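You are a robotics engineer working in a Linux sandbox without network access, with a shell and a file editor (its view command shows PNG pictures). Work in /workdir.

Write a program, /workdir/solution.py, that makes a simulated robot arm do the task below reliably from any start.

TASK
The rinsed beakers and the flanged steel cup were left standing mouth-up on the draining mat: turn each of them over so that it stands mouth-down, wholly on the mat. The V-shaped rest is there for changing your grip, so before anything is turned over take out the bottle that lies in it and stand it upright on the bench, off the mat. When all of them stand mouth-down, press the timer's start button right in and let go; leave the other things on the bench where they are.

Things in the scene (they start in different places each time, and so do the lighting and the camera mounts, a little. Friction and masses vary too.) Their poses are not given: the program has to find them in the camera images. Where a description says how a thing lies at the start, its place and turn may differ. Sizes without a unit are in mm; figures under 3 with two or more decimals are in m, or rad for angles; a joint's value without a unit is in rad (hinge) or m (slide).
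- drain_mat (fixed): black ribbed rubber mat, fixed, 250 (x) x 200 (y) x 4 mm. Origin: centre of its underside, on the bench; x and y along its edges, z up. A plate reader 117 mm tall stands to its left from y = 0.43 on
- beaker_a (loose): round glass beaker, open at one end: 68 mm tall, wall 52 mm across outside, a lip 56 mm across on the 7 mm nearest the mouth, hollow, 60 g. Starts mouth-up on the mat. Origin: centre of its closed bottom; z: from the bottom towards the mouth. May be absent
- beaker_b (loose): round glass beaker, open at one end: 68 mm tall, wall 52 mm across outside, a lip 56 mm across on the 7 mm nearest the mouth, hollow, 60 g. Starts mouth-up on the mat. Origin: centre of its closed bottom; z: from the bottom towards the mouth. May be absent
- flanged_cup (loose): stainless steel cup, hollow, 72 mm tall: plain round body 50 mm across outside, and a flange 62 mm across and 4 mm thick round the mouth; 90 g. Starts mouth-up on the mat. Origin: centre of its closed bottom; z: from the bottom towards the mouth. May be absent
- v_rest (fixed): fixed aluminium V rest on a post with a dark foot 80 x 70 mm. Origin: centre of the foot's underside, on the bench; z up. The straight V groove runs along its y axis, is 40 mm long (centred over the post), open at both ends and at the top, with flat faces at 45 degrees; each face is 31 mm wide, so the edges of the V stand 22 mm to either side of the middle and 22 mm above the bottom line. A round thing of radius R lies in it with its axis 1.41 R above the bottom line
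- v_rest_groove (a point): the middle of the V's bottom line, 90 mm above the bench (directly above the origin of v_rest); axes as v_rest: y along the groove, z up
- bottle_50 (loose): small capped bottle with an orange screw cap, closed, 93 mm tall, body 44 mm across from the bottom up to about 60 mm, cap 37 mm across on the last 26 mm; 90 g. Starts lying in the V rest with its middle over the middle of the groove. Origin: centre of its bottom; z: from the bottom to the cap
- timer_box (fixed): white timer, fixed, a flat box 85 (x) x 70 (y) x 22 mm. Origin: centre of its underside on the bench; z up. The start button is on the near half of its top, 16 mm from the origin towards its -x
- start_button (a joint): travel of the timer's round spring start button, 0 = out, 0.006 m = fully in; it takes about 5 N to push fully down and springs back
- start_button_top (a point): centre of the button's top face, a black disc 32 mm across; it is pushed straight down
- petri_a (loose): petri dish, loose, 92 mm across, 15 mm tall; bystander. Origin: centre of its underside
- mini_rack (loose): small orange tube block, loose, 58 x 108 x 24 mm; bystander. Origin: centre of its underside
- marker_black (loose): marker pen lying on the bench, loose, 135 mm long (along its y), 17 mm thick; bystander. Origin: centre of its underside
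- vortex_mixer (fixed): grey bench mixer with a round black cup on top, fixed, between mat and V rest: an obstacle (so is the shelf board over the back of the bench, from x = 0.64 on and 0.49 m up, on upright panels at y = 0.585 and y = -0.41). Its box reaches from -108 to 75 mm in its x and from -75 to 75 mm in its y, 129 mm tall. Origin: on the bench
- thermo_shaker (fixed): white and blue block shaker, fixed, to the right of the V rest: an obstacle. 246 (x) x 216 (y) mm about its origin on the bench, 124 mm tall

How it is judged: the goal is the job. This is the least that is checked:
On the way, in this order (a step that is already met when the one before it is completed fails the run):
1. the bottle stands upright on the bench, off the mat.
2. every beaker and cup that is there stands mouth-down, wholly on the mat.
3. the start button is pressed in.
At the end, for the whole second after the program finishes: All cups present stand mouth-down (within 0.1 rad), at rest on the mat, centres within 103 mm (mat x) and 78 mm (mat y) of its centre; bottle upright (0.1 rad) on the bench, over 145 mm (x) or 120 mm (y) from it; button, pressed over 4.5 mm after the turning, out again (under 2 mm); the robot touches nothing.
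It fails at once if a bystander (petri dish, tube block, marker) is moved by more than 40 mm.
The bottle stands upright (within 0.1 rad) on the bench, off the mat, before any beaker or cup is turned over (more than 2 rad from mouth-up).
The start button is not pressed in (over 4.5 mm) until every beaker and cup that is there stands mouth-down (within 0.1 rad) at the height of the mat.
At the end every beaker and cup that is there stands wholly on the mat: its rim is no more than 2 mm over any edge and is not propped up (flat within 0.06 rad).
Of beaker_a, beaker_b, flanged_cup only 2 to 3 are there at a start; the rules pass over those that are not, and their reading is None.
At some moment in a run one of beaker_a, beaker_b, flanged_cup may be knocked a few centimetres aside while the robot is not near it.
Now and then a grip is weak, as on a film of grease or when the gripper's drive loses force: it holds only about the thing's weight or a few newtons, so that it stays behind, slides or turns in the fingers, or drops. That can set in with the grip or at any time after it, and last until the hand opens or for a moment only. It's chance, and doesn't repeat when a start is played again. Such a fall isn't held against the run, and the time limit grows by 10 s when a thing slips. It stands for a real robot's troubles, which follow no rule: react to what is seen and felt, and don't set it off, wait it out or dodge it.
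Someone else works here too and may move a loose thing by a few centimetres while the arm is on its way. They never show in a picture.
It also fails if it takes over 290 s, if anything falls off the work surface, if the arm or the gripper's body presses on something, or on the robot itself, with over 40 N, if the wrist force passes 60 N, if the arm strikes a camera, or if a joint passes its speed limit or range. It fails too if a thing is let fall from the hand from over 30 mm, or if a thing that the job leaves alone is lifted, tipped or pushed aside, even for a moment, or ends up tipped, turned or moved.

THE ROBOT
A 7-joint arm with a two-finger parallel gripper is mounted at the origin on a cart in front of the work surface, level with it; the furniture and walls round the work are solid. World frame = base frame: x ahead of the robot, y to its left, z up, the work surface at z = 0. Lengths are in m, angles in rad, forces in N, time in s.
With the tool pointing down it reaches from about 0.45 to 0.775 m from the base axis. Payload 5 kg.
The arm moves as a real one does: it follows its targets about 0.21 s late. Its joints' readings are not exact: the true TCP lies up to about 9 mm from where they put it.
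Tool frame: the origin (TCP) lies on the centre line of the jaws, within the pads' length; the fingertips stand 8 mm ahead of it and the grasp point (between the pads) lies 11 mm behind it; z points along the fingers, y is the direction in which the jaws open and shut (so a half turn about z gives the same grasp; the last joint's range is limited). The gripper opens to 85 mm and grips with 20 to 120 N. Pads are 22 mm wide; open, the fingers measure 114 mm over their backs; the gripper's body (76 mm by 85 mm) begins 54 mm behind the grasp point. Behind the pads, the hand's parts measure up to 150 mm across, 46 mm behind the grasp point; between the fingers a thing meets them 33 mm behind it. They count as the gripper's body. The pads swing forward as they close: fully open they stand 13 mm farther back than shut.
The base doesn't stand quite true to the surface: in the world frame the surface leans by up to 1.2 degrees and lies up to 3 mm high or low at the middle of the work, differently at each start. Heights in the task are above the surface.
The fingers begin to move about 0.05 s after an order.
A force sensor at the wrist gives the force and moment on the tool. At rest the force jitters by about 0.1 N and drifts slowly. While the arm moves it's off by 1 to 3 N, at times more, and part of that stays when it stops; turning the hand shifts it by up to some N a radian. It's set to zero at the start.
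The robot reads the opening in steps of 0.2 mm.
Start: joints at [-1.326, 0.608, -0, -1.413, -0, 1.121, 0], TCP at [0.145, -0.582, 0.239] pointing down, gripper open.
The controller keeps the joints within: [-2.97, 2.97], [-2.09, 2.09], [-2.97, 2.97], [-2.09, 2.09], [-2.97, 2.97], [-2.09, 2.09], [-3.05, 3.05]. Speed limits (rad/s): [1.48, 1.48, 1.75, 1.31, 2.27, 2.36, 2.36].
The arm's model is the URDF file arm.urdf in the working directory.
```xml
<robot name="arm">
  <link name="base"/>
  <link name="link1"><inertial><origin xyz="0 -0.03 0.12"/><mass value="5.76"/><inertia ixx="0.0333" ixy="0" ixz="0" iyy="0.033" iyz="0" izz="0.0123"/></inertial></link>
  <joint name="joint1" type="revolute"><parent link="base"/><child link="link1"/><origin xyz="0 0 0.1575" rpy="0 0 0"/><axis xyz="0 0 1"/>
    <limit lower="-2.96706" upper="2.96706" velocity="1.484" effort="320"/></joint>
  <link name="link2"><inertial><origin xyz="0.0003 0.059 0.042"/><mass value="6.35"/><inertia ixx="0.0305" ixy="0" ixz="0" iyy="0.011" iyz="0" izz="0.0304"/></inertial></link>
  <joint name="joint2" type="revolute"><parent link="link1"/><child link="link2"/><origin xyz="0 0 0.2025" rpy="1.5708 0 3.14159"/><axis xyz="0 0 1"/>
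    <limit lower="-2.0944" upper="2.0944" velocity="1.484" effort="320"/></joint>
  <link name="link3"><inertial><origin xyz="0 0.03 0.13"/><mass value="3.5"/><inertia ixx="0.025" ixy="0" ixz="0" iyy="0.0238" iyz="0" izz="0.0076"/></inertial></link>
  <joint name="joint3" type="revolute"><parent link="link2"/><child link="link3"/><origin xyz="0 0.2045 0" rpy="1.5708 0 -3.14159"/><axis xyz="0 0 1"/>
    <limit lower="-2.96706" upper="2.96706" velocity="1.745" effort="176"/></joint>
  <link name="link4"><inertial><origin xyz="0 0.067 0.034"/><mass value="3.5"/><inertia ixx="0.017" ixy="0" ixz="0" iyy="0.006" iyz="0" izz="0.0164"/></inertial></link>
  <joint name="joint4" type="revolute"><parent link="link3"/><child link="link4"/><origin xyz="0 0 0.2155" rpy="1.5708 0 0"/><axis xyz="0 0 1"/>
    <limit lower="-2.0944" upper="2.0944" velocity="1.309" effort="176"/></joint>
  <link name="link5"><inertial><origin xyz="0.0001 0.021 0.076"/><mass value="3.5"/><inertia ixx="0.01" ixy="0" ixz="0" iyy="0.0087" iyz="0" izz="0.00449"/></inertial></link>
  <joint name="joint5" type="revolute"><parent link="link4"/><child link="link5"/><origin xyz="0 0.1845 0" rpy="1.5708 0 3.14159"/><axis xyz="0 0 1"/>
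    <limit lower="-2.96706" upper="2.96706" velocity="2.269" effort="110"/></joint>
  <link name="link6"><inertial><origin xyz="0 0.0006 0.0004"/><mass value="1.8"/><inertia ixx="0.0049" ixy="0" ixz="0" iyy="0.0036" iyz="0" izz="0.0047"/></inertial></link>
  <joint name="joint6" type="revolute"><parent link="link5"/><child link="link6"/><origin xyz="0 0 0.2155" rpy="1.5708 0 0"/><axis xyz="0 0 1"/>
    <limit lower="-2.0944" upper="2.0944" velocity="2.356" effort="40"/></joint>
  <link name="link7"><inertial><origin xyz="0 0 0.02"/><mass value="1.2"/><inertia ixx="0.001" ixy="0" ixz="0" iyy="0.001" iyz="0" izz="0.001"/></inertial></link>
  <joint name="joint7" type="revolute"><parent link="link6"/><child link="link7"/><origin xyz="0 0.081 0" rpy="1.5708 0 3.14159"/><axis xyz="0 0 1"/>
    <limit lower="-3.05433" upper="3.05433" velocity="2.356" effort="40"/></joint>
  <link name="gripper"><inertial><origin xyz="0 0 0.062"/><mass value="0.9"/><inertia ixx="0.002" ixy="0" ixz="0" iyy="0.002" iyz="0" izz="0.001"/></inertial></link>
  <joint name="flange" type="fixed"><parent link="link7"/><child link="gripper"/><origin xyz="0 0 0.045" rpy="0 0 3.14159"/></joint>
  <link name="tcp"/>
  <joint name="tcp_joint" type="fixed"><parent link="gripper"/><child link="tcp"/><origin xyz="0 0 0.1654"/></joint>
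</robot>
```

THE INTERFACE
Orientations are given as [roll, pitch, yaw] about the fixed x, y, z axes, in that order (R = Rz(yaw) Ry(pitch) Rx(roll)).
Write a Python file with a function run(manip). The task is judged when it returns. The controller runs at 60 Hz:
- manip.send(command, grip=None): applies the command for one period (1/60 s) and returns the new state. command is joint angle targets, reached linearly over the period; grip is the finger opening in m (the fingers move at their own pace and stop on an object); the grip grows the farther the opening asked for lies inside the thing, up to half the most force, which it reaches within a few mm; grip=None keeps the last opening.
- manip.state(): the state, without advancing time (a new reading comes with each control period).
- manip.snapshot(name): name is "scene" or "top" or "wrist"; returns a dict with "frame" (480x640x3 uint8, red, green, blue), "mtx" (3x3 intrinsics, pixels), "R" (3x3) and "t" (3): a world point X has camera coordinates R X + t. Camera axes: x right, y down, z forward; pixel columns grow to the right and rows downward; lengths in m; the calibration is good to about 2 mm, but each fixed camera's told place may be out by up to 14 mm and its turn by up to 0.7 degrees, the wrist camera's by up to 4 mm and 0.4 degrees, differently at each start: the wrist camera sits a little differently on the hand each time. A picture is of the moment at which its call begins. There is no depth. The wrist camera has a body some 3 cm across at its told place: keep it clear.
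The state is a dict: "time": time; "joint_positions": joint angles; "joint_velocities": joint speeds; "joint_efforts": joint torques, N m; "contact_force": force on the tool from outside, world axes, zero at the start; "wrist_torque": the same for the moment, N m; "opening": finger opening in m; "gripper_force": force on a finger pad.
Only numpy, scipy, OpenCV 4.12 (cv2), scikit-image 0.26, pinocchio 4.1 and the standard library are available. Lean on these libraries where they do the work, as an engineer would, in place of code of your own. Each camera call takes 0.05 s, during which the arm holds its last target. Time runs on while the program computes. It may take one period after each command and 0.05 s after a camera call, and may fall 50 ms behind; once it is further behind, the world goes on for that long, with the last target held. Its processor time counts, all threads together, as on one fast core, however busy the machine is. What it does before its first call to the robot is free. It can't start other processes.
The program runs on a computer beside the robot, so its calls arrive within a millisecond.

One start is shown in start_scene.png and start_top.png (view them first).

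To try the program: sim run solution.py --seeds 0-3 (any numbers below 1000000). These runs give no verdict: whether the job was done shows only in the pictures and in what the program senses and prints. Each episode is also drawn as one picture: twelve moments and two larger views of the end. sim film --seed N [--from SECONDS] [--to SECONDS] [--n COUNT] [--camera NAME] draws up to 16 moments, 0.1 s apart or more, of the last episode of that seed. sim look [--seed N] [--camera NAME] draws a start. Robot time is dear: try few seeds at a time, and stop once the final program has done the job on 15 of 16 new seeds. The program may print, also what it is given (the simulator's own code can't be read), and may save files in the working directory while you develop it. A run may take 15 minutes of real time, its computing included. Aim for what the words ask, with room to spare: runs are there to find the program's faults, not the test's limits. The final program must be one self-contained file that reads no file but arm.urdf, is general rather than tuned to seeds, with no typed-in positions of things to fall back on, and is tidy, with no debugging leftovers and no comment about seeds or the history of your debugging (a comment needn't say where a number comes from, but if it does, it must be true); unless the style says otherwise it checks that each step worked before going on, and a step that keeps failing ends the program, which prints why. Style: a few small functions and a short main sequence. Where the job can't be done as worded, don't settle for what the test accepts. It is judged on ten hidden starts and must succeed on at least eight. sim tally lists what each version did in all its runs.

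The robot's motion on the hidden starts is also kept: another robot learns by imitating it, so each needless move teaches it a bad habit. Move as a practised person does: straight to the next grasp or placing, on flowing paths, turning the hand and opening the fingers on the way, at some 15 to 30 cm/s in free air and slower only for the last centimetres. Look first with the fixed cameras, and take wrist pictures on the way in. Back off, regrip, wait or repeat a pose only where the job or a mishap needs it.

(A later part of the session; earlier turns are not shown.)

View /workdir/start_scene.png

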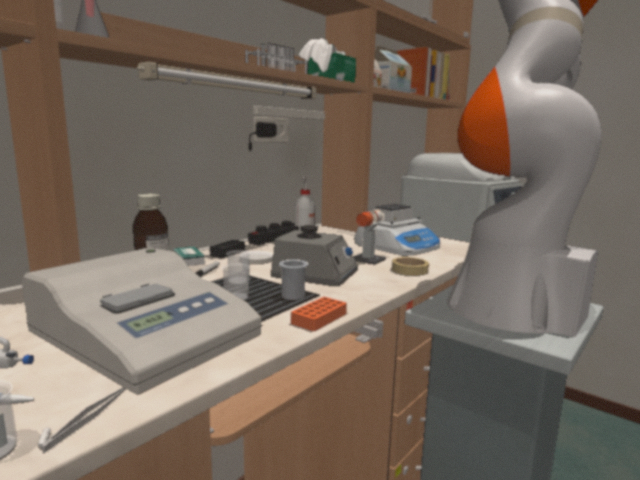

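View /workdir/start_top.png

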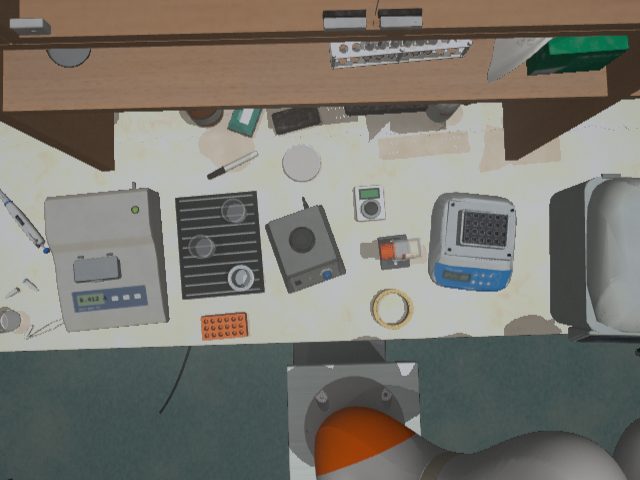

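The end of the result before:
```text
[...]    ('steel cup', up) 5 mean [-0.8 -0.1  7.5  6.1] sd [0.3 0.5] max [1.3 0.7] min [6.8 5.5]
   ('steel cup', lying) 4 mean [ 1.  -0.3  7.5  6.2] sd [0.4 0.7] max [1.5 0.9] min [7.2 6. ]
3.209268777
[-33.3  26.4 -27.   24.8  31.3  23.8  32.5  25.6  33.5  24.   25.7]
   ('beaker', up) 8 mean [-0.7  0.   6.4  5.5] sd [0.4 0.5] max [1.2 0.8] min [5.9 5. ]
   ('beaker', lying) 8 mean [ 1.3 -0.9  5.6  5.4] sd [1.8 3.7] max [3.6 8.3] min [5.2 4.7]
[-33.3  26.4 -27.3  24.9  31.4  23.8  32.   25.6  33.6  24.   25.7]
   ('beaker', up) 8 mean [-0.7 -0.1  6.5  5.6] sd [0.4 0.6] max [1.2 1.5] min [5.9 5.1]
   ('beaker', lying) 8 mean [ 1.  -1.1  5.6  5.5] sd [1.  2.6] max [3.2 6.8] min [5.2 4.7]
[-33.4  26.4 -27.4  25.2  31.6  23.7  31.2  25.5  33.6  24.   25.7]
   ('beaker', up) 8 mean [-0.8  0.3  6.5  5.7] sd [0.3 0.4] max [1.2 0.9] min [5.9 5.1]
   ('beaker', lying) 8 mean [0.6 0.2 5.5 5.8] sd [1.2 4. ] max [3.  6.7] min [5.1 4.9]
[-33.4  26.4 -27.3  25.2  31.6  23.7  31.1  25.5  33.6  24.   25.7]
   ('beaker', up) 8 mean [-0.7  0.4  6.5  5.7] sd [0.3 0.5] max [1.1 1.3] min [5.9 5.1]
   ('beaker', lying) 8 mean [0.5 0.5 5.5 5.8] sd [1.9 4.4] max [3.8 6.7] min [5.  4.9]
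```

```bash
cd /workdir && cat -n solution.py | sed -n 1,420p
```

```bash
cd /workdir && cat -n solution.py | sed -n 420,800p
```

```bash
cd /workdir && ls; cat devrun.py rep.py ed.py fin.py tr.py; sim tally
```

```text
     1	"""Stand the bottle on the bench, turn the cups mouth-down on the mat, press the timer's button.
     2	
     3	Things are found by matching their outlines to the edges in a picture: first with the top
     4	camera, then with the wrist camera on the way in. A cup is turned in two quarter turns: it is
     5	taken slantwise from its mouth end and laid in the V rest, then taken from its closed end and
     6	stood on the mat. The bottle needs only the second of these. Units are m, rad, N and s.
     7	"""
     8	from dataclasses import dataclass
     9	from itertools import product
    10	
    11	import cv2
    12	import numpy as np
    13	import pinocchio as pin
    14	from scipy.interpolate import BSpline
    15	from scipy.optimize import differential_evolution, least_squares
    16	from scipy.spatial.transform import Rotation
    17	from scipy.stats import qmc
    18	
    19	cv2.setNumThreads(1)
    20	X, Y, Z = np.eye(3)
    21	norm, inv = np.linalg.norm, np.linalg.inv
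    22	
    23	
    24	class Mishap(Exception):
    25	    """A step did not work; it may be tried again."""
    26	
    27	
    28	def unit(v):
    29	    return v / norm(v, axis=-1, keepdims=True)
    30	
    31	
    32	def pose(place=(0, 0, 0), turn=(0, 0, 0)):
    33	    T = np.eye(4)
    34	    T[:3, :3], T[:3, 3] = pin.exp3(np.array(turn, float)), place
    35	    return T
    36	
    37	
    38	def moved(T, by):
    39	    T = T.copy()
    40	    T[..., :3, 3] += by
    41	    return T
    42	
    43	
    44	def lying(place, axis):
    45	    """Pose with z along the axis and x upwards."""
    46	    y = unit(np.cross(axis, Z))
    47	    return np.r_[np.c_[np.cross(y, axis), y, axis, place], [[0, 0, 0, 1]]]
    48	
    49	
    50	def settled(T):
    51	    """The nearest pose in which a round thing stands on an end or lies level."""
    52	    if abs(T[2, 2]) > 0.7:
    53	        return pose(T[:3, 3], np.pi * (T[2, 2] < 0) * X)
    54	    return lying(T[:3, 3], unit(T[:3, 2] * [1, 1, 0]))
    55	
    56	
    57	# ---------------------------------------------------------------------------------- things
    58	# An outline is an array of rows (point, tangent), in the frame of its thing.
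    59	
    60	def line(a, b, n=8):
    61	    a, b = np.array(a), np.array(b)
    62	    return np.c_[a + np.outer((np.arange(n) + 0.5) / n, b - a), np.tile(unit(b - a), (n, 1))]
    63	
    64	
    65	def ring(z, r, n=32, x=0):
    66	    c, s = np.cos(np.arange(n) * 2 * np.pi / n), np.sin(np.arange(n) * 2 * np.pi / n)
    67	    return np.c_[x + r * c, r * s, np.full(n, z), -s, c, 0 * c]
    68	
    69	
    70	def rectangle(x, y, z, n=8):
    71	    corners = [(x, y, z), (-x, y, z), (-x, -y, z), (x, -y, z)]
    72	    return np.vstack([line(corners[i - 1], corners[i], n) for i in range(4)])
    73	
    74	
    75	@dataclass
    76	class Round:
    77	    """A cup or bottle. Origin: its middle; z points to the end that has to finish on top."""
    78	    name: str
    79	    height: float
    80	    narrow: float       # least and greatest width across
    81	    wide: float
    82	    girth: float        # width with which it bears on the V
    83	    rings: list         # (z, radius, end it is wholly seen from (0: both), on the outside?)
    84	    walls: list         # (from z, to z, radius)
    85	
    86	    @property
    87	    def box(self):
    88	        return 0, 0, self.wide / 2, self.height / 2
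    89	
    90	    def outline(self, eye):
    91	        side, parts = unit(eye * [1, 1, 0]), []
    92	        for z, r, end, outside in self.rings:
    93	            o = ring(z, r)
    94	            parts.append(o if (eye[2] - z) * end >= 0 else o[(o[:, :3] @ side > 0) & outside])
    95	        for (z0, z1, r), sign in product(self.walls, (-1, 1)):
    96	            c = min(1, r / norm(eye[:2]))
    97	            edge = r * (c * side + sign * np.sqrt(1 - c * c) * np.cross(Z, side))
    98	            parts.append(line(edge + z0 * Z, edge + z1 * Z))
    99	        return np.vstack(parts)
   100	
   101	
   102	@dataclass
   103	class Rigid:
   104	    """A fixed thing. Its box is (half x, half y, rounding, half z) about its origin."""
   105	    name: str
   106	    box: tuple
   107	    edges: list = ()
   108	    sides: list = ()    # (outward direction, edges seen only from there)
   109	
   110	    def outline(self, eye):
   111	        return np.vstack([*self.edges, *(e for out, e in self.sides if (eye - e[0, :3]) @ out > 0)])
   112	
   113	
   114	@dataclass(eq=False)
   115	class Thing:
   116	    shape: Round | Rigid
   117	    pose: np.ndarray
   118	    lost: bool = False
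   119	
   120	    @property
   121	    def place(self):
   122	        return self.pose[:3, 3]
   123	
   124	
   125	BEAKER = Round("beaker", 0.068, 0.052, 0.056, 0.052,
   126	               [(-0.0335, 0.028, 0, True), (-0.0333, 0.0264, -1, False), (0.0313, 0.0238, 0, False),
   127	                (0.0334, 0.025, 1, False)],
   128	               [(-0.026, 0.030, 0.0255)])
   129	STEEL = Round("steel cup", 0.072, 0.050, 0.062, 0.061,
   130	              [(-0.035, 0.0307, -1, True), (-0.0353, 0.0221, -1, False), (0.0356, 0.0249, 1, True)],
   131	              [(-0.015, 0.034, 0.025)])
   132	BOTTLE = Round("bottle", 0.093, 0.037, 0.044, 0.044,
   133	               [(0.046, 0.0177, 1, True), (0.0214, 0.0193, -1, True), (-0.0446, 0.021, -1, True)],
   134	               [(0.026, 0.044, 0.0185), (-0.042, 0.005, 0.022)])
   135	MAT = Rigid("mat", (0.125, 0.1, 0, 0.004), [rectangle(0.125, 0.1, 0.004, 20)] + [
   136	    line((x, -0.09, 0.005), (x, 0.09, 0.005), 3)
   137	    for x in np.add.outer(0.023 * np.arange(-5, 6), [-0.002, 0.002]).ravel()])
   138	REST = Rigid("V rest", (0.026, 0.02, 0, 0.112),
   139	             [rectangle(0.04, 0.035, 0.008)] + [ring(0.0095, 0.0043, 8, x) for x in (-0.0284, 0.0284)],
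   140	             [(s * X, line((s * 0.04, -0.035, 0), (s * 0.04, 0.035, 0))) for s in (-1, 1)] + [
   141	                 (s * Y, np.vstack([line((-0.04, s * 0.035, 0), (0.04, s * 0.035, 0))] + [
   142	                     line((x, s * 0.0135, 0.01), (x, s * 0.0135, 0.06)) for x in (-0.0135, 0.0135)]))
   143	                 for s in (-1, 1)])
   144	WINGS = Rigid("empty V", (), [line((x, -0.018, 0.109), (x, 0.018, 0.109), 12) for x in (-0.0245, 0.0245)], [
   145	    (s * Y, edge) for s, k in product((-1, 1), (-1, 1)) for edge in (
   146	        line((k * 0.014, s * 0.02, 0.1002), (k * 0.023, s * 0.02, 0.1092), 6),
   147	        line((k * 0.0128, s * 0.013, 0.055), (k * 0.0128, s * 0.013, 0.08), 6),
   148	        line((k * 0.002, -s * 0.02, 0.092), (k * 0.021, -s * 0.02, 0.111), 12))])
   149	TIMER = Rigid("timer", (0.043, 0.035, 0, 0.022), [
   150	    rectangle(0.0425, 0.035, 0.018), ring(0.038, 0.0157, x=-0.016), ring(0.029, 0.024, x=-0.016)])
   151	MIXER = Rigid("mixer", (0.092, 0.075, 0, 0.129), [
   152	    rectangle(0.088, 0.075, 0.005, 12), ring(0.11, 0.03, 24, x=0.0165)])
   153	SHAKER = Rigid("shaker", (0.123, 0.108, 0, 0.124), [rectangle(0.115, 0.1, 0.05, 16)])
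   154	LOADED_REST = Rigid("bottle in the V rest", (), [rectangle(0.04, 0.035, 0.006, 10)] + [
   155	    line((s * r, y0, 0.121), (s * r, y1, 0.121)) for s in (-1, 1)
   156	    for r, y0, y1 in ((0.018, 0.02, 0.046), (0.022, -0.044, 0.01))] + [
   157	    line((-0.015, y, 0.125), (0.015, y, 0.125)) for y in (-0.0465, 0.02, 0.0465)])
   158	PADS = Rigid("open pads", (), [edge for s in (-1, 1) for edge in (
   159	    line((0.0105, s * 0.0438, -0.0114), (0.0105, s * 0.0438, -0.044), 12),
   160	    line((0.0105, s * 0.0487, -0.0114), (0.0105, s * 0.0487, -0.019), 4),
   161	    line((0.0105, s * 0.0415, -0.0114), (0.0105, s * 0.0487, -0.0114)),
   162	    line((0.0105, s * 0.0415, -0.0114), (-0.01, s * 0.0415, -0.0114)),
   163	    line((-0.01, s * 0.0415, -0.0114), (-0.01, s * 0.0415, -0.036)))])
   164	GROOVE, BUTTON = 0.09, np.array([-0.016, 0, 0.038])
   165	WORK = np.array([[0.26, -0.41], [0.73, 0.45]])      # corners of the part of the bench in use
   166	KEEP_OUT = [Thing(Rigid(name, (*(np.subtract(hi, lo)[:2] / 2), 0, (hi[2] - lo[2]) / 2)),
   167	                  pose(np.add(lo, hi) / 2)) for name, lo, hi in (
   168	    ("bench", (0.2, -1, -1), (1, 1, 0)),
   169	    ("shelf", (0.64, -1, 0.49), (1, 1, 1)),
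   170	    ("left panel", (0.64, 0.575, 0), (1, 1, 1)),
   171	    ("right panel", (0.64, -1, 0), (1, -0.40, 1)),
   172	    ("plate reader", (0.24, 0.44, -1), (0.64, 1, 0.117)),
   173	    ("back of the bench", (0.75, -1, 0), (1, 1, 0.25)),
   174	    ("right end of the bench", (0.24, -1, 0), (1, -0.45, 0.30)))]
   175	
   176	
   177	# ---------------------------------------------------------------------------------- seeing
   178	BINS = 8                                             # edge directions told apart
   179	SAMPLES = qmc.Sobol(4, rng=0).random(2048) * 2 - 1
   180	
   181	
   182	class View:
   183	    """A picture, with the distance from each pixel to the nearest edge of each direction."""
   184	
   185	    def __init__(self, shot, correction, blur, contrast):
   186	        self.frame = shot["frame"]
   187	        self.eye = correction - shot["R"].T @ shot["t"]
   188	        self.lens = shot["mtx"] @ shot["R"]
   189	        smooth = cv2.GaussianBlur(self.frame.astype(np.int16) * 8, (0, 0), blur)
   190	        dx, dy = cv2.Sobel(smooth, cv2.CV_16S, 1, 0), cv2.Sobel(smooth, cv2.CV_16S, 0, 1)
   191	        v, u = np.nonzero(cv2.Canny(dx, dy, 8 * contrast, 16 * contrast, L2gradient=True))
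   192	        doubled = np.angle(((dx[v, u] + 1j * dy[v, u]) ** 2).sum(1))
   193	        blank = np.ones((BINS, 480, 640), np.uint8)
   194	        for k in range(BINS):
   195	            along = np.cos(doubled - 2 * np.pi * k / BINS) < -0.77
   196	            blank[k, v[along], u[along]] = 0
   197	        self.gaps = np.vstack([cv2.distanceTransform(b, cv2.DIST_L2, 3) for b in blank])
   198	
   199	    def pixels(self, points):
   200	        h = (points - self.eye) @ self.lens.T
   201	        return (h[..., :2] / h[..., 2:]).astype(np.float32)
   202	
   203	    def blobs(self, mask, z, least, most=np.inf):
   204	        """Middles, at height z, of the mask's patches in the work area; the largest first."""
   205	        _, _, stats, middles = cv2.connectedComponentsWithStats(mask.astype(np.uint8))
   206	        order = [i for i in np.argsort(-stats[:, 4]) if i and least < stats[i, 4] < most]
   207	        rays = np.c_[middles[order], np.ones(len(order))] @ inv(self.lens).T
   208	        points = self.eye + rays * (z - self.eye[2]) / rays[:, 2:]
   209	        return [p for p in points if (p[:2] > WORK[0]).all() and (p[:2] < WORK[1]).all()]
   210	
   211	    def scorer(self, shape, guess, spans):
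   212	        """Function that rates, from 0 to 1, poses given as shares of the spans off the guess."""
   213	        R, origin = guess[:3, :3], guess[:3, 3]
   214	        outline = shape.outline((self.eye - origin) @ R)
   215	        points, tangents = outline[:, :3] @ R.T, outline[:, 3:] @ R.T
   216	        d = self.pixels(origin + points + 0.002 * tangents) - self.pixels(origin + points)
   217	        rows = 480 * (np.round(np.arctan2(d[:, 1], d[:, 0]) * BINS / np.pi) % BINS)
   218	
   219	        def score(shares, slack):
   220	            step = shares @ spans
   221	            turned = points @ Rotation.from_rotvec(-step[:, 3:]).as_matrix()
   222	            u, v = self.pixels(turned + (origin + step[:, :3])[:, None]).transpose(2, 0, 1)
   223	            gap = cv2.remap(self.gaps, u, v + rows, cv2.INTER_LINEAR)
   224	            return (((u > 1) & (u < 638) & (v > 1) & (v < 478)) * slack / (slack + gap)).mean(1)
   225	        return score
   226	
   227	    def fit(self, shape, guesses, spans, tries=512):
   228	        """Score and pose of the shape's best match within the spans of any of the guesses."""
   229	        samples = SAMPLES[:tries, :len(spans)]
   230	        scorers = [self.scorer(shape, guess, spans) for guess in guesses]
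   231	        rough = np.array([score(samples, 3.0) for score in scorers])
   232	        i = rough.max(1).argmax()
   233	        best = differential_evolution(
   234	            lambda shares: -scorers[i](shares.T, 1.5), [(-1, 1)] * len(spans), maxiter=25, tol=0,
   235	            init=samples[np.argsort(-rough[i])[:32]], recombination=0.9, polish=False,
   236	            vectorized=True, updating="deferred", rng=0)
   237	        step, guess = best.x @ spans, guesses[i]
   238	        return -best.fun, pose(guess[:3, 3] + step[:3], step[3:]) @ moved(guess, -guess[:3, 3])
   239	
   240	
   241	def spans(x, y, z, turn=0, axes=np.eye(3)):
   242	    """Search range for View.fit: along each of the axes, and about the last of them."""
   243	    rows = np.r_[np.c_[axes.T * [[x], [y], [z]], np.zeros((3, 3))], [[0, 0, 0, *(turn * axes[:, 2])]]]
   244	    return rows[rows.any(1)]
   245	
   246	
   247	SEEN = 0.42                                          # least score that counts as a match
   248	
   249	
   250	class Bench:
   251	    """What is where. Made from the top camera's picture, corrected by the wrist camera's."""
   252	
   253	    def __init__(self, manip):
   254	        self.manip, self.correction = manip, np.zeros(3)
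   255	        self.first = top = self.look()
   256	        hue, saturation, value = cv2.split(cv2.cvtColor(top.frame, cv2.COLOR_RGB2HSV))
   257	        dark, bright = np.percentile(value[120:330, 130:520], [3, 85])
   258	        shade = (cv2.morphologyEx(value, cv2.MORPH_OPEN, np.ones((5, 5))) - dark) / (bright - dark)
   259	        blue = (abs(hue - 105.0) < 10) & (saturation > 80) & (value > dark + 20)
   260	        green = (abs(hue - 66.0) < 12) & (saturation > 45)
   261	        orange = (hue < 16) & (saturation > 110) & (value > dark + 20)
   262	
   263	        def find(shape, marks, mark_at, turns, reach, tries=512):
   264	            guesses = [pose(p * [1, 1, 0], a * Z) @ pose(-np.array(mark_at)) for p in marks for a in turns]
   265	            score, T = top.fit(shape, guesses, spans(reach, reach, 0, 0.15), tries) if marks else (0, 0)
   266	            if score < SEEN:
   267	                raise Mishap(f"the top camera does not show the {shape.name}")
   268	            return Thing(shape, T)
   269	
   270	        self.mat = find(MAT, top.blobs(shade < 0.2, 0, 3500)[:1], 0 * X, [0], 0.025, 2048)
   271	        self.rest = Thing(REST, find(LOADED_REST, top.blobs(orange, 0.13, 60, 400), 0.033 * Y,
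   272	                                     np.arange(0, 6.28, 0.26), 0.008, 128).pose)
   273	        self.timer = find(TIMER, top.blobs(green, 0.02, 40, 300), 0.025 * X, [-0.25, 0, 0.25], 0.012)
   274	        self.fixed = [
   275	            self.mat, self.rest, self.timer,
   276	            find(MIXER, top.blobs(blue, 0.05, 15, 150), (-0.075, -0.033, 0), [-0.25, 0, 0.25], 0.015),
   277	            find(SHAKER, top.blobs(blue, 0.06, 400)[:1], -0.085 * X, [-0.12, 0.12], 0.025)]
   278	        self.bottle = Thing(BOTTLE, self.in_rest(BOTTLE, 1))
   279	        inside = np.zeros_like(value)
   280	        corners = rectangle(0.119, 0.094, 0)[:, :3] @ self.mat.pose[:3, :3].T + self.mat.place
   281	        cv2.fillConvexPoly(inside, cv2.convexHull(top.pixels(corners).astype(np.int32)), 1)
   282	        self.cups = []
   283	        for p in top.blobs(shade * inside > np.median(shade[inside > 0]) + 0.15, 0.04, 120):
   284	            self.cups.append(Thing(BEAKER, pose(p, np.pi * X)))
   285	            self.locate(top, self.cups[-1], spans(0.012, 0.012, 0), (BEAKER, STEEL), 128)
   286	        if not 2 <= len(self.cups) <= 3:
   287	            raise Mishap(f"the top camera shows {len(self.cups)} cups on the mat")
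   288	
   289	    def look(self):
   290	        return View(self.manip.snapshot("top"), self.correction, 1.0, 14)
   291	
   292	    def obstacles(self, *but):
   293	        return [t for t in (*KEEP_OUT, *self.fixed, self.bottle, *self.cups) if t not in but]
   294	
   295	    def in_rest(self, shape, way):
   296	        """Pose of a thing that lies in the V with its z along (1) or against (-1) the V's y."""
   297	        height = GROOVE + shape.girth / np.sqrt(2)
   298	        return lying(self.rest.place + height * Z, way * self.rest.pose[:3, 1])
   299	
   300	    def on_mat(self, place, margin):
   301	        """Whether a place lies at least this far inside the mat's edges."""
   302	        local = (place - self.mat.place) @ self.mat.pose[:3, :3]
   303	        return (abs(local[..., :2]) < np.subtract(MAT.box[:2], margin)).all(-1)
   304	
   305	    def support(self, place):
   306	        """The V rest or the mat, if the place is on one of them."""
   307	        if norm((place - self.rest.place)[:2]) < 0.04 and place[2] > self.rest.place[2] + GROOVE:
   308	            return self.rest
   309	        return self.mat if self.on_mat(place, 0) else None
   310	
   311	    def done(self, item):
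   312	        if item.lost or item.pose[2, 2] < 0.99 or item.place[2] > self.mat.place[2] + 0.07:
   313	            return False
   314	        if item is self.bottle:
   315	            return not self.on_mat(item.place, -0.035)
   316	        return self.on_mat(item.place, item.shape.wide / 2 + 0.003)
   317	
   318	    def shift(self, by, things):
   319	        """Move things, and the top camera with them, to where the arm finds them to be."""
   320	        self.correction = self.correction + by
   321	        for thing in things:
   322	            thing.pose = moved(thing.pose, by)
   323	
   324	    def refit(self, view, fixture, shape):
   325	        """Correct the pose of the V rest or the timer; the first time, everything moves along."""
   326	        first = not self.correction.any()
   327	        reach = 0.035 if first else 0.013
   328	        score, T = view.fit(shape, [fixture.pose], spans(reach, reach, 0.012, 0.06 * first), 2048)
   329	        if score > SEEN:
   330	            if first:
   331	                self.shift(T[:3, 3] - fixture.place, (*self.fixed, self.bottle, *self.cups))
   332	            fixture.pose = T
   333	
   334	    def track(self):
   335	        """Follow, with the top camera, cups that have been moved; returns those it did not see."""
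   336	        top, unseen = self.look(), []
   337	        for cup in self.cups:
   338	            if not cup.lost and abs(cup.pose[2, 2]) > 0.9:
   339	                score, T = top.fit(cup.shape, [cup.pose], spans(0.045, 0.045, 0), 1024)
   340	                if score > 0.55:
   341	                    cup.pose = T
   342	                else:
   343	                    unseen.append(cup)
   344	        return unseen
   345	
   346	    def resting(self, shape, place):
   347	        """All the ways in which a thing can have come to rest near a place."""
   348	        floor = self.mat.place[2] + 0.002
   349	        floors = [floor] + [floor + t.shape.box[3] - drop for t in self.fixed[3:] for drop in (0.01, 0.03)
   350	                            if distances(place, [t])[0] < 0.01]
   351	        at = [np.r_[place[:2], z] for z in floors]
   352	        poses = [pose(p + shape.height / 2 * Z, a * X) for p in at for a in (0, np.pi)]
   353	        poses += [lying(p + shape.girth / 2 * Z, spin[:3, 0]) for p in at for spin in SPINS[::3]]
   354	        if norm((place - self.rest.place)[:2]) < 0.06:
   355	            poses += [self.in_rest(shape, way) for way in (1, -1)]
   356	        return poses
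   357	
   358	    def locate(self, view, item, reach, shapes=(), tries=1024):
   359	        """Find a loose thing near its last known pose."""
   360	        fits = [(*view.fit(s, [item.pose], reach, tries), s) for s in shapes or [item.shape]]
   361	        score, T, shape = max(fits, key=lambda f: f[0])
   362	        if score < SEEN:
   363	            item.lost = True
   364	            raise Mishap(f"the {item.shape.name} is not where it should be")
   365	        item.pose, item.shape = T, shape
   366	
   367	    def spots(self, item, home):
   368	        """Free places where the item is to stand, as (poses, costs), the best few."""
   369	        if item is self.bottle:
   370	            places = np.array(list(product(*(np.arange(a, b, 0.02) for a, b in WORK.T), [0])))
   371	            u, v = self.first.pixels(places).astype(int).T
   372	            bare = self.first.gaps.reshape(BINS, 480, 640)[:, v, u].min(0) * self.first.eye[2] / 577
   373	            places = places + self.correction
   374	            room = distances(places + 0.002 * Z, self.fixed).min(-1)
   375	            costs = (150 * np.maximum(0.05 - bare, 0) + 80 * np.maximum(0.08 - room, 0)
   376	                     + 8 * norm(places - home, axis=1))
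   377	            costs[(bare < 0.03) | (room < 0.045) | (norm(places, axis=1) < 0.45)] = np.inf
   378	        else:
   379	            grid = product(np.linspace(-0.08, 0.08, 9), np.linspace(-0.05, 0.05, 6), [0.004])
   380	            places = np.array(list(grid)) @ self.mat.pose[:3, :3].T + self.mat.place
   381	            costs = 10 * norm((places - home)[:, :2], axis=1)
   382	            for other in self.cups:
   383	                if other is not item:
   384	                    apart = norm((places - other.place)[:, :2], axis=1)
   385	                    costs += np.where(apart < 0.075, np.inf, 60 * np.maximum(0.115 - apart, 0))
   386	        best = np.argsort(costs)[:8]
   387	        return np.array([pose(p + item.shape.height / 2 * Z) for p in places[best]]), costs[best]
   388	
   389	
   390	# ---------------------------------------------------------------------------------- the arm
   391	MODEL = pin.buildModelFromUrdf("arm.urdf")
   392	DATA, TCP = MODEL.createData(), MODEL.getFrameId("tcp")
   393	SHOULDER, UPPER, FORE, HAND = 0.36, 0.42, 0.40, 0.2914
   394	PLAY = 0.02                                          # how much wider than a thing the hand opens
   395	SPEED, JOINT_SPEED = 0.28, 0.7 * MODEL.velocityLimit
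   396	
   397	
   398	def fk(q):
   399	    pin.framesForwardKinematics(MODEL, DATA, q)
   400	    return DATA.oMf[TCP].homogeneous
   401	
   402	
   403	def ik(places, zs, xs=None):
   404	    """Joint angles (elbow up, joint 3 at zero) for rows of TCP places and tool z and x axes."""
   405	    wrist = places - HAND * zs - SHOULDER * Z
   406	    far = norm(wrist, axis=1)
   407	    bend = np.arccos(np.clip((far ** 2 - UPPER ** 2 - FORE ** 2) / (2 * UPPER * FORE), -1, 1))
   408	    q1 = np.arctan2(wrist[:, 1], wrist[:, 0])
   409	    q2 = np.arccos(wrist[:, 2] / far) - np.arctan2(FORE * np.sin(bend), UPPER + FORE * np.cos(bend))
   410	    forearm = Rotation.from_euler("ZY", np.c_[q1, q2 + bend])
   411	    z = forearm.apply(zs, inverse=True)
   412	    q5, q6, q7 = np.arctan2(z[:, 1], z[:, 0]), np.arccos(np.clip(z[:, 2], -1, 1)), 0 * q1
   413	    if xs is not None:
   414	        x = (forearm * Rotation.from_euler("ZY", np.c_[q5, q6])).apply(-xs, inverse=True)
   415	        q7 = np.arctan2(x[:, 1], x[:, 0])
   416	    return np.c_[q1, q2, 0 * q1, -bend, q5, q6, q7]
   417	
   418	
   419	def joints(tools):
   420	    return ik(tools[:, :3, 3], tools[:, :3, 2], tools[:, :3, 0])
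```

```text
   420	    return ik(tools[:, :3, 3], tools[:, :3, 2], tools[:, :3, 0])
   421	
   422	
   423	def slack(qs):
   424	    """How far the joints are from their limits, from a straight elbow and a straight wrist."""
   425	    return np.minimum((MODEL.upperPositionLimit - abs(qs)).min(-1), np.minimum(-qs[..., 3], qs[..., 5]) - 0.2)
   426	
   427	
   428	def distances(points, things):
   429	    """Signed distance from each point to each thing's box."""
   430	    gaps = []
   431	    for thing in things:
   432	        half_x, half_y, rounding, half_z = thing.shape.box
   433	        x, y, z = np.moveaxis(abs((points - thing.place) @ thing.pose[:3, :3]), -1, 0)
   434	        side = np.sqrt(np.maximum(x - half_x, 0) ** 2 + np.maximum(y - half_y, 0) ** 2) - rounding
   435	        gaps.append(np.sqrt(np.maximum(side, 0) ** 2 + np.maximum(z - half_z, 0) ** 2)
   436	                    + np.minimum(np.maximum(side, z - half_z), 0))
   437	    return np.stack(gaps, -1)
   438	
   439	
   440	def clearances(qs, opening, things, load=()):
   441	    """Room round each of the balls that stand for hand, camera, wrist, forearm and load."""
   442	    h = opening / 2
   443	    balls = np.array([(0, s * y, z, r) for s in (-1, 1) for y, z, r in (
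   444	        (h + 0.004, -0.01, 0.012), (h + 0.008, -0.033, 0.013), (h + 0.018, -0.057, 0.016),
   445	        (0.056, -0.09, 0.016))] + [
   446	        (0, 0, -0.105, 0.042), (0, 0, -0.145, 0.042), (0, 0, -0.205, 0.056), (0, 0, -HAND, 0.09),
   447	        (0.073, 0.016, -0.135, 0.024), *load])
   448	    tools, elbows = map(np.array, zip(*((fk(q), DATA.oMi[4].translation.copy()) for q in qs)))
   449	    middles = balls[:, :3] @ tools[:, :3, :3].transpose(0, 2, 1) + tools[:, None, :3, 3]
   450	    forearm = np.stack([middles[:, 11] * (1 - s) + elbows * s for s in (0.25, 0.5)], 1)
   451	    return distances(np.hstack([middles, forearm]), things).min(-1) - np.r_[balls[:, 3], 0.08, 0.08]
   452	
   453	
   454	def hover(tools, share=1):
   455	    """The pose from which the hand goes in to a tool pose, and to which it backs out."""
   456	    return moved(tools, share * (0.025 * Z - 0.055 * tools[..., :3, 2]))
   457	
   458	
   459	def curve(knots, n):
   460	    """Joint angles and TCP places on a smooth curve guided by rows (place, tool z, joint 7)."""
   461	    breaks = np.r_[0, 0, np.linspace(0, 1, len(knots) - 1), 1, 1]
   462	    c = BSpline(breaks, knots, 2)(np.linspace(0, 1, n)).reshape(-1, 7)
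   463	    qs = ik(c[:, :3], unit(c[:, 3:6]))
   464	    qs[:, 6] = c[:, 6]
   465	    return qs, c[:, :3]
   466	
   467	
   468	def route(first, last, room, n=26):
   469	    """Knots of a curve from the first knots to the last ones, by way of three more, which are
   470	    shifted and leaned until it is short and has room."""
   471	    straight = np.array(first + [first[-1] + (last[0] - first[-1]) * s for s in (0.2, 0.5, 0.8)] + last)
   472	
   473	    def knots(bends):
   474	        ways = np.repeat(straight[:, None], len(bends), 1)
   475	        ways[-5:-2, :, :5] += bends.reshape(-1, 3, 5).transpose(1, 0, 2) * [1, 1, 1, 4, 4]
   476	        return ways
   477	
   478	    def faults(bends):
   479	        qs, places = curve(knots(bends), n)
   480	        times = np.diff(np.c_[places / SPEED, qs / JOINT_SPEED].reshape(n, len(bends), -1), axis=0)
   481	        tight = np.c_[np.maximum(0.028 - room(qs), 0) / 0.02, np.maximum(0.08 - slack(qs), 0) / 0.02]
   482	        parts = 2 * times, 3 * np.diff(times, axis=0), tight.reshape(n, len(bends), -1)
   483	        return np.hstack([p.transpose(1, 0, 2).reshape(len(bends), -1) for p in parts])
   484	
   485	    def slopes(bend):
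   486	        f = faults(np.r_[[bend], bend + 1e-4 * np.eye(15)])
   487	        return (f[1:] - f[0]).T / 1e-4
   488	
   489	    arches = np.array([np.tile([-0.2 * rise, 0, rise, lean, 0], 3)
   490	                       for rise in (0, 0.05, 0.1, 0.16) for lean in (-0.06, 0, 0.04)])
   491	    arch = arches[norm(faults(arches), axis=1).argmin()]
   492	    best = least_squares(lambda b: faults(arch + b[None])[0], 0 * arch, lambda b: slopes(arch + b),
   493	                         x_scale=0.06, ftol=0.02, max_nfev=10)
   494	    return knots(arch + best.x[None])[:, 0]
   495	
   496	
   497	def knot(tool):
   498	    return np.r_[tool[:3, 3], tool[:3, 2], joints(tool[None])[0, 6]]
   499	
   500	
   501	class Arm:
   502	    def __init__(self, manip):
   503	        self.manip, self.state = manip, manip.state()
   504	        self.q = np.array(self.state["joint_positions"])
   505	        self.home, self.opening = self.tool, 0.085
   506	        self.load, self.grip = None, None            # the thing held, and the tool in its frame
   507	        self.inside = False                          # whether the hand has yet to back out
   508	        self.mount = np.zeros(3)
   509	        score, pads = self.look().fit(PADS, [self.tool], spans(0.006, 0.006, 0.006))
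   510	        if score > 0.6:
   511	            self.mount = (self.tool - pads)[:3, 3] @ self.tool[:3, :3]
   512	
   513	    @property
   514	    def tool(self):
   515	        return fk(self.q)
   516	
   517	    @property
   518	    def force(self):
   519	        return np.array(self.state["contact_force"])
   520	
   521	    def look(self):
   522	        """A wrist picture; self.seen_from is the tool's pose at that moment."""
   523	        self.seen_from = fk(np.array(self.manip.state()["joint_positions"]))
   524	        return View(self.manip.snapshot("wrist"), self.seen_from[:3, :3] @ self.mount, 1.3, 6)
   525	
   526	    def step(self, q):
   527	        self.q, self.state = q, self.manip.send(q, self.opening)
   528	
   529	    def halt(self):
   530	        self.step(np.array(self.state["joint_positions"]))
   531	
   532	    def follow(self, knots, top_pace, end_pace, opening=None):
   533	        """Run along a curve, gathering and losing speed smoothly; stop on a blow or a drop."""
   534	        qs, places = curve(knots, 150)
   535	        if (slack(qs) < -0.15).any() or (abs(qs) > MODEL.upperPositionLimit - 0.01).any():
   536	            raise Mishap("the way there is out of reach")
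   537	        moves = np.c_[norm(np.diff(places, axis=0), axis=1) / SPEED, np.diff(qs, axis=0) / JOINT_SPEED]
   538	        steps = norm(moves, 6, axis=1) + 1e-6        # the time for each piece at full speed
   539	        gone = np.cumsum(steps) - steps / 2
   540	        pace = np.sqrt(np.minimum(0.2 ** 2 + 4 * gone, end_pace ** 2 + 3 * (steps.sum() - gone)))
   541	        times = np.r_[0, np.cumsum(steps / np.minimum(pace, top_pace))]
   542	        for t in np.arange(1, times[-1] * 60 + 1) / 60:
   543	            self.step(np.array([np.interp(t, times, q) for q in qs.T]))
   544	            if opening is not None and t > 0.35 * times[-1]:
   545	                self.opening = opening
   546	            if t > 0.35 and norm(self.force) > 15:
   547	                self.halt()
   548	                self.inside = True
   549	                raise Mishap("the hand ran into something")
   550	            if self.load and self.state["opening"] < self.load.shape.narrow - 0.012:
   551	                self.halt()
   552	                self.load.lost = norm(self.tool[:3, 3] - self.load.place) > 0.1
   553	                self.load = None
   554	                raise Mishap("it slipped out of the fingers")
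   555	
   556	    def travel(self, goal, things, opening=None):
   557	        """Go to a pose by a short, smooth way clear of the things; set the fingers on the way."""
   558	        start, end = knot(self.tool), knot(goal)
   559	        out, back = (np.r_[(hover(T) - T)[:3, 3], np.zeros(4)] for T in (self.tool, goal))
   560	        first = [start, start + 0.45 * out, start + 1.1 * out] if self.inside else [start, start + 0.2 * out]
   561	        span = self.load.shape.wide if self.load else max(self.opening, opening or 0)
   562	        load = [(*(inv(self.grip) @ [0, 0, s * (self.load.shape.height / 2 - 0.018), 1])[:3],
   563	                 self.load.shape.wide / 2 + 0.004) for s in (-1, 1)] if self.load else ()
   564	        way = route(first, [end + 0.3 * back, end], lambda qs: clearances(qs, span, things, load))
   565	        self.follow(way, 1, 0.35, opening)
   566	        self.inside = False
   567	
   568	    def enter(self, goal):
   569	        """Go in from the hover pose."""
   570	        start, end = knot(self.tool), knot(goal)
   571	        self.inside = True
   572	        self.follow([start, end + 0.55 * np.r_[(hover(goal) - goal)[:3, 3], np.zeros(4)], end], 0.5, 0.08)
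   573	
   574	    def arrive(self, short):
   575	        """Stop the arm when it is this far short of its target."""
   576	        for _ in range(40):
   577	            if norm((fk(np.array(self.state["joint_positions"])) - self.tool)[:3, 3]) < short:
   578	                break
   579	            self.step(self.q)
   580	        self.halt()
   581	
   582	    def press_down(self, depth, force, speed=0.015):
   583	        """Creep down until the hand feels the force; returns whether it did."""
   584	        start, felt = self.tool, []
   585	        for sunk in np.arange(0, depth + 0.25 * speed, speed / 60):
   586	            self.step(joints(moved(start, -min(sunk, depth) * Z)[None])[0])
   587	            felt.append(self.force[2])
   588	            if felt[-1] > force + min(np.median(felt), 2):
   589	                self.halt()
   590	                return True
   591	        return False
   592	
   593	    def set_fingers(self, opening):
   594	        """Open or close, and wait until the fingers have stopped."""
   595	        self.opening, seen = opening, []
   596	        while len(seen) < 7 or (abs(seen[-1] - seen[-3]) > 0.0005 and len(seen) < 90):
   597	            self.step(self.q)
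   598	            seen.append(self.state["opening"])
   599	
   600	
   601	# ---------------------------------------------------------------------------------- grasps
   602	SPINS = np.array([pose(turn=a * Z) for a in np.radians(np.arange(0, 360, 5))])
   603	SLANTS = np.radians([45, 50, 55, 60])
   604	
   605	
   606	def grasp(z, slant, depth, camera):
   607	    """Tool pose in a thing's frame: the fingertips reach depth past the point z of its axis,
   608	    from the slant off its +z; the camera is on the +z (1) or the -z (-1) side."""
   609	    return pose(z * Z, (slant + np.pi) * Y) @ pose((depth - 0.005) * Z, np.pi * (camera < 0) * Z)
   610	
   611	
   612	def grasp_sets(shape):
   613	    """Grasps for standing the thing up; then for laying it in the V from its other end; then
   614	    square ones, for a thing that lies in an awkward place."""
   615	    yield [grasp(shape.height / 2 - 0.012, a, 0.01, 1) for a in SLANTS]
   616	    yield [grasp(shape.height / 2 - 0.037, np.pi - a, 0.008, -1) for a in SLANTS]
   617	    yield [grasp(0.002, a, 0.01, c) for a in np.radians([70, 90, 110]) for c in (1, -1)]
   618	
   619	
   620	def best_pose(arm, bench, item, targets, costs, grip):
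   621	    """Cost, item pose and tool pose of the best way to have the item, held with the given
   622	    grip, at one of the targets; the item may be spun about its axis."""
   623	    poses = (targets[:, None] @ SPINS).reshape(-1, 4, 4)
   624	    tools, costs = poses @ grip, np.repeat(costs, len(SPINS))
   625	    keep = (tools[:, 2, 2] < -0.4) & (abs(tools[:, 2, 1]) < 0.37) & np.isfinite(costs)
   626	    if keep.any():
   627	        qs = np.stack([joints(tools[keep]), joints(hover(tools[keep], 1.3))], 1)
   628	        reachable = slack(qs).min(1) > 0.05
   629	        qs, keep[keep] = qs[reachable], reachable
   630	    if not keep.any():
   631	        return np.inf, None, None
   632	    poses, tools, costs = poses[keep], tools[keep], costs[keep]
   633	    things = bench.obstacles(item, bench.support(targets[0, :3, 3]))
   634	    room = clearances(qs.reshape(-1, 7), item.shape.wide + PLAY, things).reshape(len(qs), -1)
   635	    costs = (costs + ((np.maximum(0.024 - room, 0) / 0.012) ** 2).sum(1)
   636	             + 0.4 * norm(qs[:, 1] - arm.q, axis=1)
   637	             + 80 * tools[:, 2, 1] ** 2                                         # jaws not level
   638	             + 20 * np.maximum(tools[:, 0, 3] - HAND * tools[:, 0, 2] - 0.5, 0))  # wrist near the shelf
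   639	    costs[room.min(1) < 0.002] = np.inf
   640	    i = costs.argmin()
   641	    return costs[i], poses[i], tools[i]
   642	
   643	
   644	def destinations(bench, item, home):
   645	    """Where the item may go, as (poses, costs): its final place; else the V rest; else back on
   646	    its wrong end."""
   647	    places, costs = bench.spots(item, home)
   648	    towards_mat = np.sign(bench.rest.pose[:3, 1] @ (bench.mat.place - bench.rest.place))
   649	    rest = np.array([bench.in_rest(item.shape, way * towards_mat) for way in (1, -1)])
   650	    return (places, costs), (rest, np.array([0, 6])), (places @ pose(turn=np.pi * X), costs)
   651	
   652	
   653	def plan_pick(arm, bench, item, home):
   654	    """The tool pose, in the item's frame, with which to take it."""
   655	    final, rest, _ = destinations(bench, item, home)
   656	    for grips, target in zip(grasp_sets(item.shape), (final, rest, rest)):
   657	        options = []
   658	        for grip in grips:
   659	            cost, _, tool = best_pose(arm, bench, item, item.pose[None], [0], grip)
   660	            if cost < np.inf:
   661	                options.append((cost + best_pose(arm, bench, item, *target, grip)[0], tool))
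   662	        cost, tool = min(options, key=lambda o: o[0], default=(np.inf, None))
   663	        if cost < np.inf:
   664	            return inv(item.pose) @ tool
   665	    raise Mishap(f"there is no room to take the {item.shape.name}")
   666	
   667	
   668	def plan_place(arm, bench, item, home):
   669	    for target in destinations(bench, item, home):
   670	        cost, place, _ = best_pose(arm, bench, item, *target, arm.grip)
   671	        if cost < np.inf:
   672	            return place
   673	    raise Mishap(f"there is no way to put the {item.shape.name} down")
   674	
   675	
   676	def aim(arm, bench, place, height):
   677	    """A tool pose that points at a place from a height, as steeply as there is room for."""
   678	    mark = Thing(BOTTLE, pose(place))
   679	    grips = [pose(turn=a * Y) @ grasp(height, 0, 0.005, 1) for a in (0, 0.2, 0.5)]
   680	    cost, _, tool = min((best_pose(arm, bench, mark, mark.pose[None], [2 * i], grip)
   681	                         for i, grip in enumerate(grips)), key=lambda o: o[0])
   682	    if cost == np.inf:
   683	        raise Mishap("the place is out of reach")
   684	    return tool
   685	
   686	
   687	# ---------------------------------------------------------------------------------- the job
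   688	
   689	def look_at(arm, bench, item):
   690	    """Measure the item from the hover pose; returns how far off it was."""
   691	    view = arm.look()
   692	    if bench.support(item.place) is bench.rest:
   693	        way = np.sign(item.pose[:3, 2] @ bench.rest.pose[:3, 1])
   694	        bench.refit(view, bench.rest, REST)
   695	        item.pose = bench.in_rest(item.shape, way)
   696	        bench.locate(view, item, spans(0.007, 0.006, 0.02, axes=item.pose[:3, :3]))
   697	        return 0
   698	    if abs(item.pose[2, 2]) < 0.9:
   699	        expected = item.place
   700	        bench.locate(view, item, spans(0.02, 0.02, 0.008, 0.2), tries=2048)
   701	        return norm(item.place - expected)
   702	    planned = item.place
   703	    bench.track()
   704	    tracked = item.place
   705	    shapes = (BEAKER, STEEL) if item is not bench.bottle and item.pose[2, 2] < 0 else ()
   706	    bench.locate(view, item, spans(0.04, 0.04, 0.012), shapes, 2048)
   707	    by = item.place - tracked
   708	    if item is bench.bottle or norm(by[:2]) > 0.025:
   709	        return norm(item.place - planned)
   710	    bench.shift(by, [t for t in (bench.mat, bench.fixed[3], *bench.cups) if t is not item])
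   711	    return norm(tracked - planned)
   712	
   713	
   714	def pick(arm, bench, item, home):
   715	    for _ in range(3):
   716	        grip = plan_pick(arm, bench, item, home)
   717	        arm.travel(hover(item.pose @ grip), bench.obstacles(), item.shape.wide + PLAY)
   718	        if look_at(arm, bench, item) < 0.012 and slack(joints((item.pose @ grip)[None]))[0] > 0.015:
   719	            break
   720	    arm.opening = item.shape.wide + PLAY
   721	    arm.enter(hover(item.pose @ grip, -0.025))
   722	    arm.arrive(0.002)
   723	    arm.set_fingers(item.shape.narrow - 0.018)
   724	    if not item.shape.narrow - 0.005 < arm.state["opening"] < item.shape.wide + 0.002:
   725	        arm.set_fingers(item.shape.wide + PLAY)
   726	        raise Mishap(f"the fingers did not close on the {item.shape.name}")
   727	    arm.load, arm.grip = item, grip
   728	
   729	
   730	def check_grip(arm, view):
   731	    """Look at the thing in the hand; returns whether it still sits as it did."""
   732	    tool, shape = arm.seen_from, arm.load.shape
   733	    expected, axes = tool @ inv(arm.grip), tool[:3, [2, 0, 1]]
   734	    score, T = view.fit(shape, [expected], spans(0.007, 0.007, 0.002, 0.14, axes))
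   735	    if score < 0.52:
   736	        swung = [tool @ pose(turn=a * Y) @ inv(arm.grip) for a in np.arange(-1.8, 1.9, 0.2)]
   737	        score, T = max((score, T), view.fit(shape, swung, spans(0.025, 0.025, 0, 0.12, axes), 1024),
   738	                       key=lambda f: f[0])
   739	    slid, turned = norm((T @ arm.grip - tool)[:3, 3]), norm((T - expected)[:3, 2])
   740	    if score < SEEN or (slid < 0.005 and turned < 0.12):
   741	        return True
   742	    print(f"the {shape.name} has shifted in the fingers")
   743	    arm.grip = inv(T) @ tool
   744	    return False
   745	
   746	
   747	def put_down(arm, bench, item, home):
   748	    for _ in range(3):
   749	        place = plan_place(arm, bench, item, home)
   750	        arm.travel(hover(place @ arm.grip), bench.obstacles(item))
   751	        view = arm.look()
   752	        if check_grip(arm, view):
   753	            break
   754	    in_rest = bench.support(place[:3, 3]) is bench.rest
   755	    if in_rest:
   756	        place = inv(bench.rest.pose) @ place
   757	        bench.refit(view, bench.rest, WINGS)
   758	        place = bench.rest.pose @ place
   759	    above = 0.005 if in_rest else 0.012 if item is bench.bottle else 0.008
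   760	    arm.enter(moved(place @ arm.grip, above * Z))
   761	    arm.press_down(above + 0.012, 4)
   762	    item.pose, arm.load = settled(arm.tool @ inv(arm.grip)), None
   763	    arm.set_fingers(item.shape.wide + PLAY)
   764	    bench.locate(arm.look(), item, spans(0.008, 0.008, 0.008), tries=256)
   765	    if in_rest:
   766	        bench.track()
   767	
   768	
   769	def search(arm, bench, item):
   770	    """Clear the top camera's view, see where the bench has changed, and look closely there."""
   771	    arm.travel(arm.home, bench.obstacles(), 0.085)
   772	    arm.arrive(0.005)
   773	    for cup in bench.track():
   774	        cup.lost = True
   775	    top = bench.look()
   776	    changed = cv2.GaussianBlur(cv2.absdiff(top.frame, bench.first.frame).max(2), (0, 0), 3) > 9
   777	    others = [t for t in (bench.bottle, *bench.cups) if not t.lost]
   778	    places = [p for p in (item.place, *top.blobs(changed, 0.03, 120))
   779	              if all(norm((p - t.place)[:2]) > 0.035 for t in others)]
   780	    fits = [top.fit(item.shape, bench.resting(item.shape, p), spans(0.03, 0.03, 0, 0.14), 512) for p in places]
   781	    for _, rough in sorted(fits, key=lambda f: -f[0])[:3]:
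   782	        arm.travel(hover(aim(arm, bench, rough[:3, 3] * [1, 1, 0], 0.15)), bench.obstacles())
   783	        arm.arrive(0.005)
   784	        score, T = arm.look().fit(item.shape, bench.resting(item.shape, rough[:3, 3]),
   785	                                  spans(0.025, 0.025, 0.012, 0.14), 2048)
   786	        if score > 0.52:
   787	            item.pose, item.lost = settled(T), False
   788	            return
   789	    raise Mishap(f"the {item.shape.name} cannot be found")
   790	
   791	
   792	def put_right(arm, bench, item):
   793	    """Take the item and put it down until it stands as it should."""
   794	    home, mishaps = item.place, 0
   795	    for _ in range(10):
   796	        try:
   797	            if item.lost:
   798	                search(arm, bench, item)
   799	            if not arm.load:
   800	                if bench.done(item):
```

```text
arm.urdf
cal.py
cal2.py
cal3.py
cal4.py
common.py
data
dev.py
devrun.py
ed.py
fin.py
grab.py
o.png
o2.png
o3.png
pics
probe.py
rep.py
solution.py
start_scene.png
start_top.png
survey.py
t_fit.py
t_plan.py
t_top.py
tr.py
v.py
vis.py
zoom.py
import sys, pickle, time, traceback, numpy as np
sys.path.insert(0,'/workdir')
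import solution as S
np.set_printoptions(precision=3,suppress=True,linewidth=170)
class M:
    def __init__(s,m): s.m=m; s.log=[]; s.shots=[]; s.t=0
    def send(s,q,g=None):
        st=s.m.send(q,g); s.log.append((q,g,st)); s.t=st['time']; return st
    def state(s): return s.m.state()
    def snapshot(s,n):
        st=s.m.state(); d=s.m.snapshot(n); s.shots.append((n,st,d)); return d
def run(manip):
    m=M(manip); fits=[]; ev=[]
    f0=S.View.fit
    def fit(self,shape,guesses,spans,*a,**k):
        r=f0(self,shape,guesses,spans,*a,**k)
        i=[j for j,x in enumerate(m.shots) if x[2]['frame'] is self.frame]
        fits.append(dict(shot=i[-1],eye=self.eye,shape=shape.name,guesses=guesses,spans=spans,score=r[0],T=r[1],t=m.t)); return r
    S.View.fit=fit
    def wrap(o,n):
        f=getattr(o,n)
        def g(*a,**k):
            ev.append((m.t,n,'in',None))
            try: r=f(*a,**k)
            except S.Mishap as e: ev.append((m.t,n,'MISHAP',str(e))); raise
            ev.append((m.t,n,'out',r if isinstance(r,(float,bool)) else None)); return r
        setattr(o,n,g)
    for n in('travel','enter','press_down','set_fingers'):
        if hasattr(S.Arm,n): wrap(S.Arm,n)
    for n in('pick','put_down','press_button','search','check_grip'):
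        if hasattr(S,n): wrap(S,n)
    try: S.run(m)
    except S.Mishap as e: print('MISHAP',e)
    except BaseException as e:
        print(traceback.format_exc()[-700:])
        if not isinstance(e,Exception): raise
    finally:
        name='%04d'%(abs(m.shots[1][2]['t'].sum())*1e6%10000)
        try:
            for n in('top','scene','wrist'): m.snapshot(n)
        except BaseException: pass
        pickle.dump(dict(log=m.log,shots=m.shots,fits=fits,ev=ev),open(f'/workdir/data/run_{name}.pkl','wb')); print('saved',name)
import sys,pickle,glob
from dev import *
import solution as S
from solution import *
np.set_printoptions(precision=1,suppress=True,linewidth=170)
SH={v.name:v for v in vars(S).values() if isinstance(v,(Round,Rigid))}
def get(n): return pickle.load(open(f'data/run_{n}.pkl','rb'))
def view(r,f):
    v=View(r['shots'][f['shot']][2],np.zeros(3),*((1.3,6) if r['shots'][f['shot']][0]=='wrist' else (1,14))); v.eye=f['eye']; return v
if __name__=='__main__':
    r=get(sys.argv[1]); t0,t1=(float(sys.argv[2]),float(sys.argv[3])) if len(sys.argv)>3 else (0.5,1e9)
    rows=[(t,f'{n} {k} {x if x is not None else ""}') for t,n,k,x in r['ev'] if k!='in' and (x is not None or n in('pick','put_down'))]
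    ims={}
    for f in r['fits']:
        if not t0<=f['t']<=t1: continue
        g=min(f['guesses'],key=lambda g:np.abs(g-f['T']).sum())
        rows.append((f['t'],f"   #{f['shot']} {r['shots'][f['shot']][0]} {f['shape']} {f['score']:.2f} d {(f['T']-g)[:3,3]*1e3} rot {np.degrees(pin.log3(f['T'][:3,:3]@g[:3,:3].T))} at {f['T'][:3,3]*1e3}"))
        im=ims.setdefault(f['shot'],r['shots'][f['shot']][2]['frame'][:,:,::-1].copy())
        draw(view(r,f),SH[f['shape']],f['T'],im,{'beaker':(0,0,255),'steel cup':(0,255,0)}.get(f['shape'],(255,255,0)))
        cv2.putText(im,f"#{f['shot']} t={f['t']:.1f}",(5,20),0,.7,(0,255,255),2)
    for t,x in sorted(rows,key=lambda x:x[0]):
        if t0<=t<=t1: print(f'{t:6.2f}',x)
    sheet(list(ims.values())[:12],3,'o.png')
    if len(ims)>12: sheet(list(ims.values())[12:24],3,'o2.png')
    F=np.array([s['contact_force'] for q,g,s in r['log']]);t=np.array([s['time'] for q,g,s in r['log']]);n=norm(F,axis=1)
    from scipy.signal import find_peaks
    print('peaks',[(round(t[i],2),F[i].round(0).tolist()) for i in find_peaks(np.r_[n,0],height=12,distance=30)[0]])
class Ed:
    def __init__(s,f='solution.py'): s.f=f; s.s=open(f).read()
    def sub(s,a,b,new):
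        i=s.s.index(a); j=s.s.index(b,i); s.s=s.s[:i]+new+s.s[j:]
    def rep(s,a,b):
        assert a in s.s,a
        s.s=s.s.replace(a,b)
    def save(s): open(s.f,'w').write(s.s)
from rep import *
ims=[]
for n in sys.argv[1:]:
    r=get(n); t,s=r['shots'][-3][2]['frame'],r['shots'][-2][2]['frame']
    im=np.hstack([cv2.resize(t[120:320,165:535,::-1],(555,300),interpolation=cv2.INTER_CUBIC),cv2.resize(s[205:325,195:355,::-1],(400,300),interpolation=cv2.INTER_CUBIC)]); cv2.putText(im,n,(5,20),0,.7,(0,0,255),2); ims.append(im)
sheet(ims,2,'o3.png')
from rep import *
r=get(sys.argv[1]); t0,t1=map(float,sys.argv[2:4]); k=int(sys.argv[4]) if len(sys.argv)>4 else 2
for q,g,s in [x for x in r['log'] if t0<=x[2]['time']<=t1][::k]:
    print(f"{s['time']:.2f} cmd",fk(q)[:3,3]*1e3,'act',fk(s['joint_positions'])[:3,3]*1e3,'F',s['contact_force'],f"g {g*1e3:.0f} o {s['opening']*1e3:.1f} gf {s['gripper_force']:.0f}")
version 1, grab.py: 20 runs, on seeds 0-19; peak wrist force 0 N, highest fall 0 mm, largest shift of a thing to be left alone 0 mm
version 2, survey.py: 3 runs, on seeds 3-5; peak wrist force 4 N, highest fall 0 mm, largest shift of a thing to be left alone 0 mm
version 3, devrun.py: 8 runs, on seeds 3-6; peak wrist force 57 N, highest fall 20 mm, largest shift of a thing to be left alone 0 mm
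version 4, probe.py: 1 runs, on seeds 4; peak wrist force 52 N, highest fall 0 mm, largest shift of a thing to be left alone 0 mm
version 5, probe.py: 1 runs, on seeds 3; peak wrist force 2 N, highest fall 0 mm, largest shift of a thing to be left alone 0 mm
version 6, probe.py: 1 runs, on seeds 3; peak wrist force 15 N, highest fall 0 mm, largest shift of a thing to be left alone 0 mm
The program as it stands hasn't run.
```

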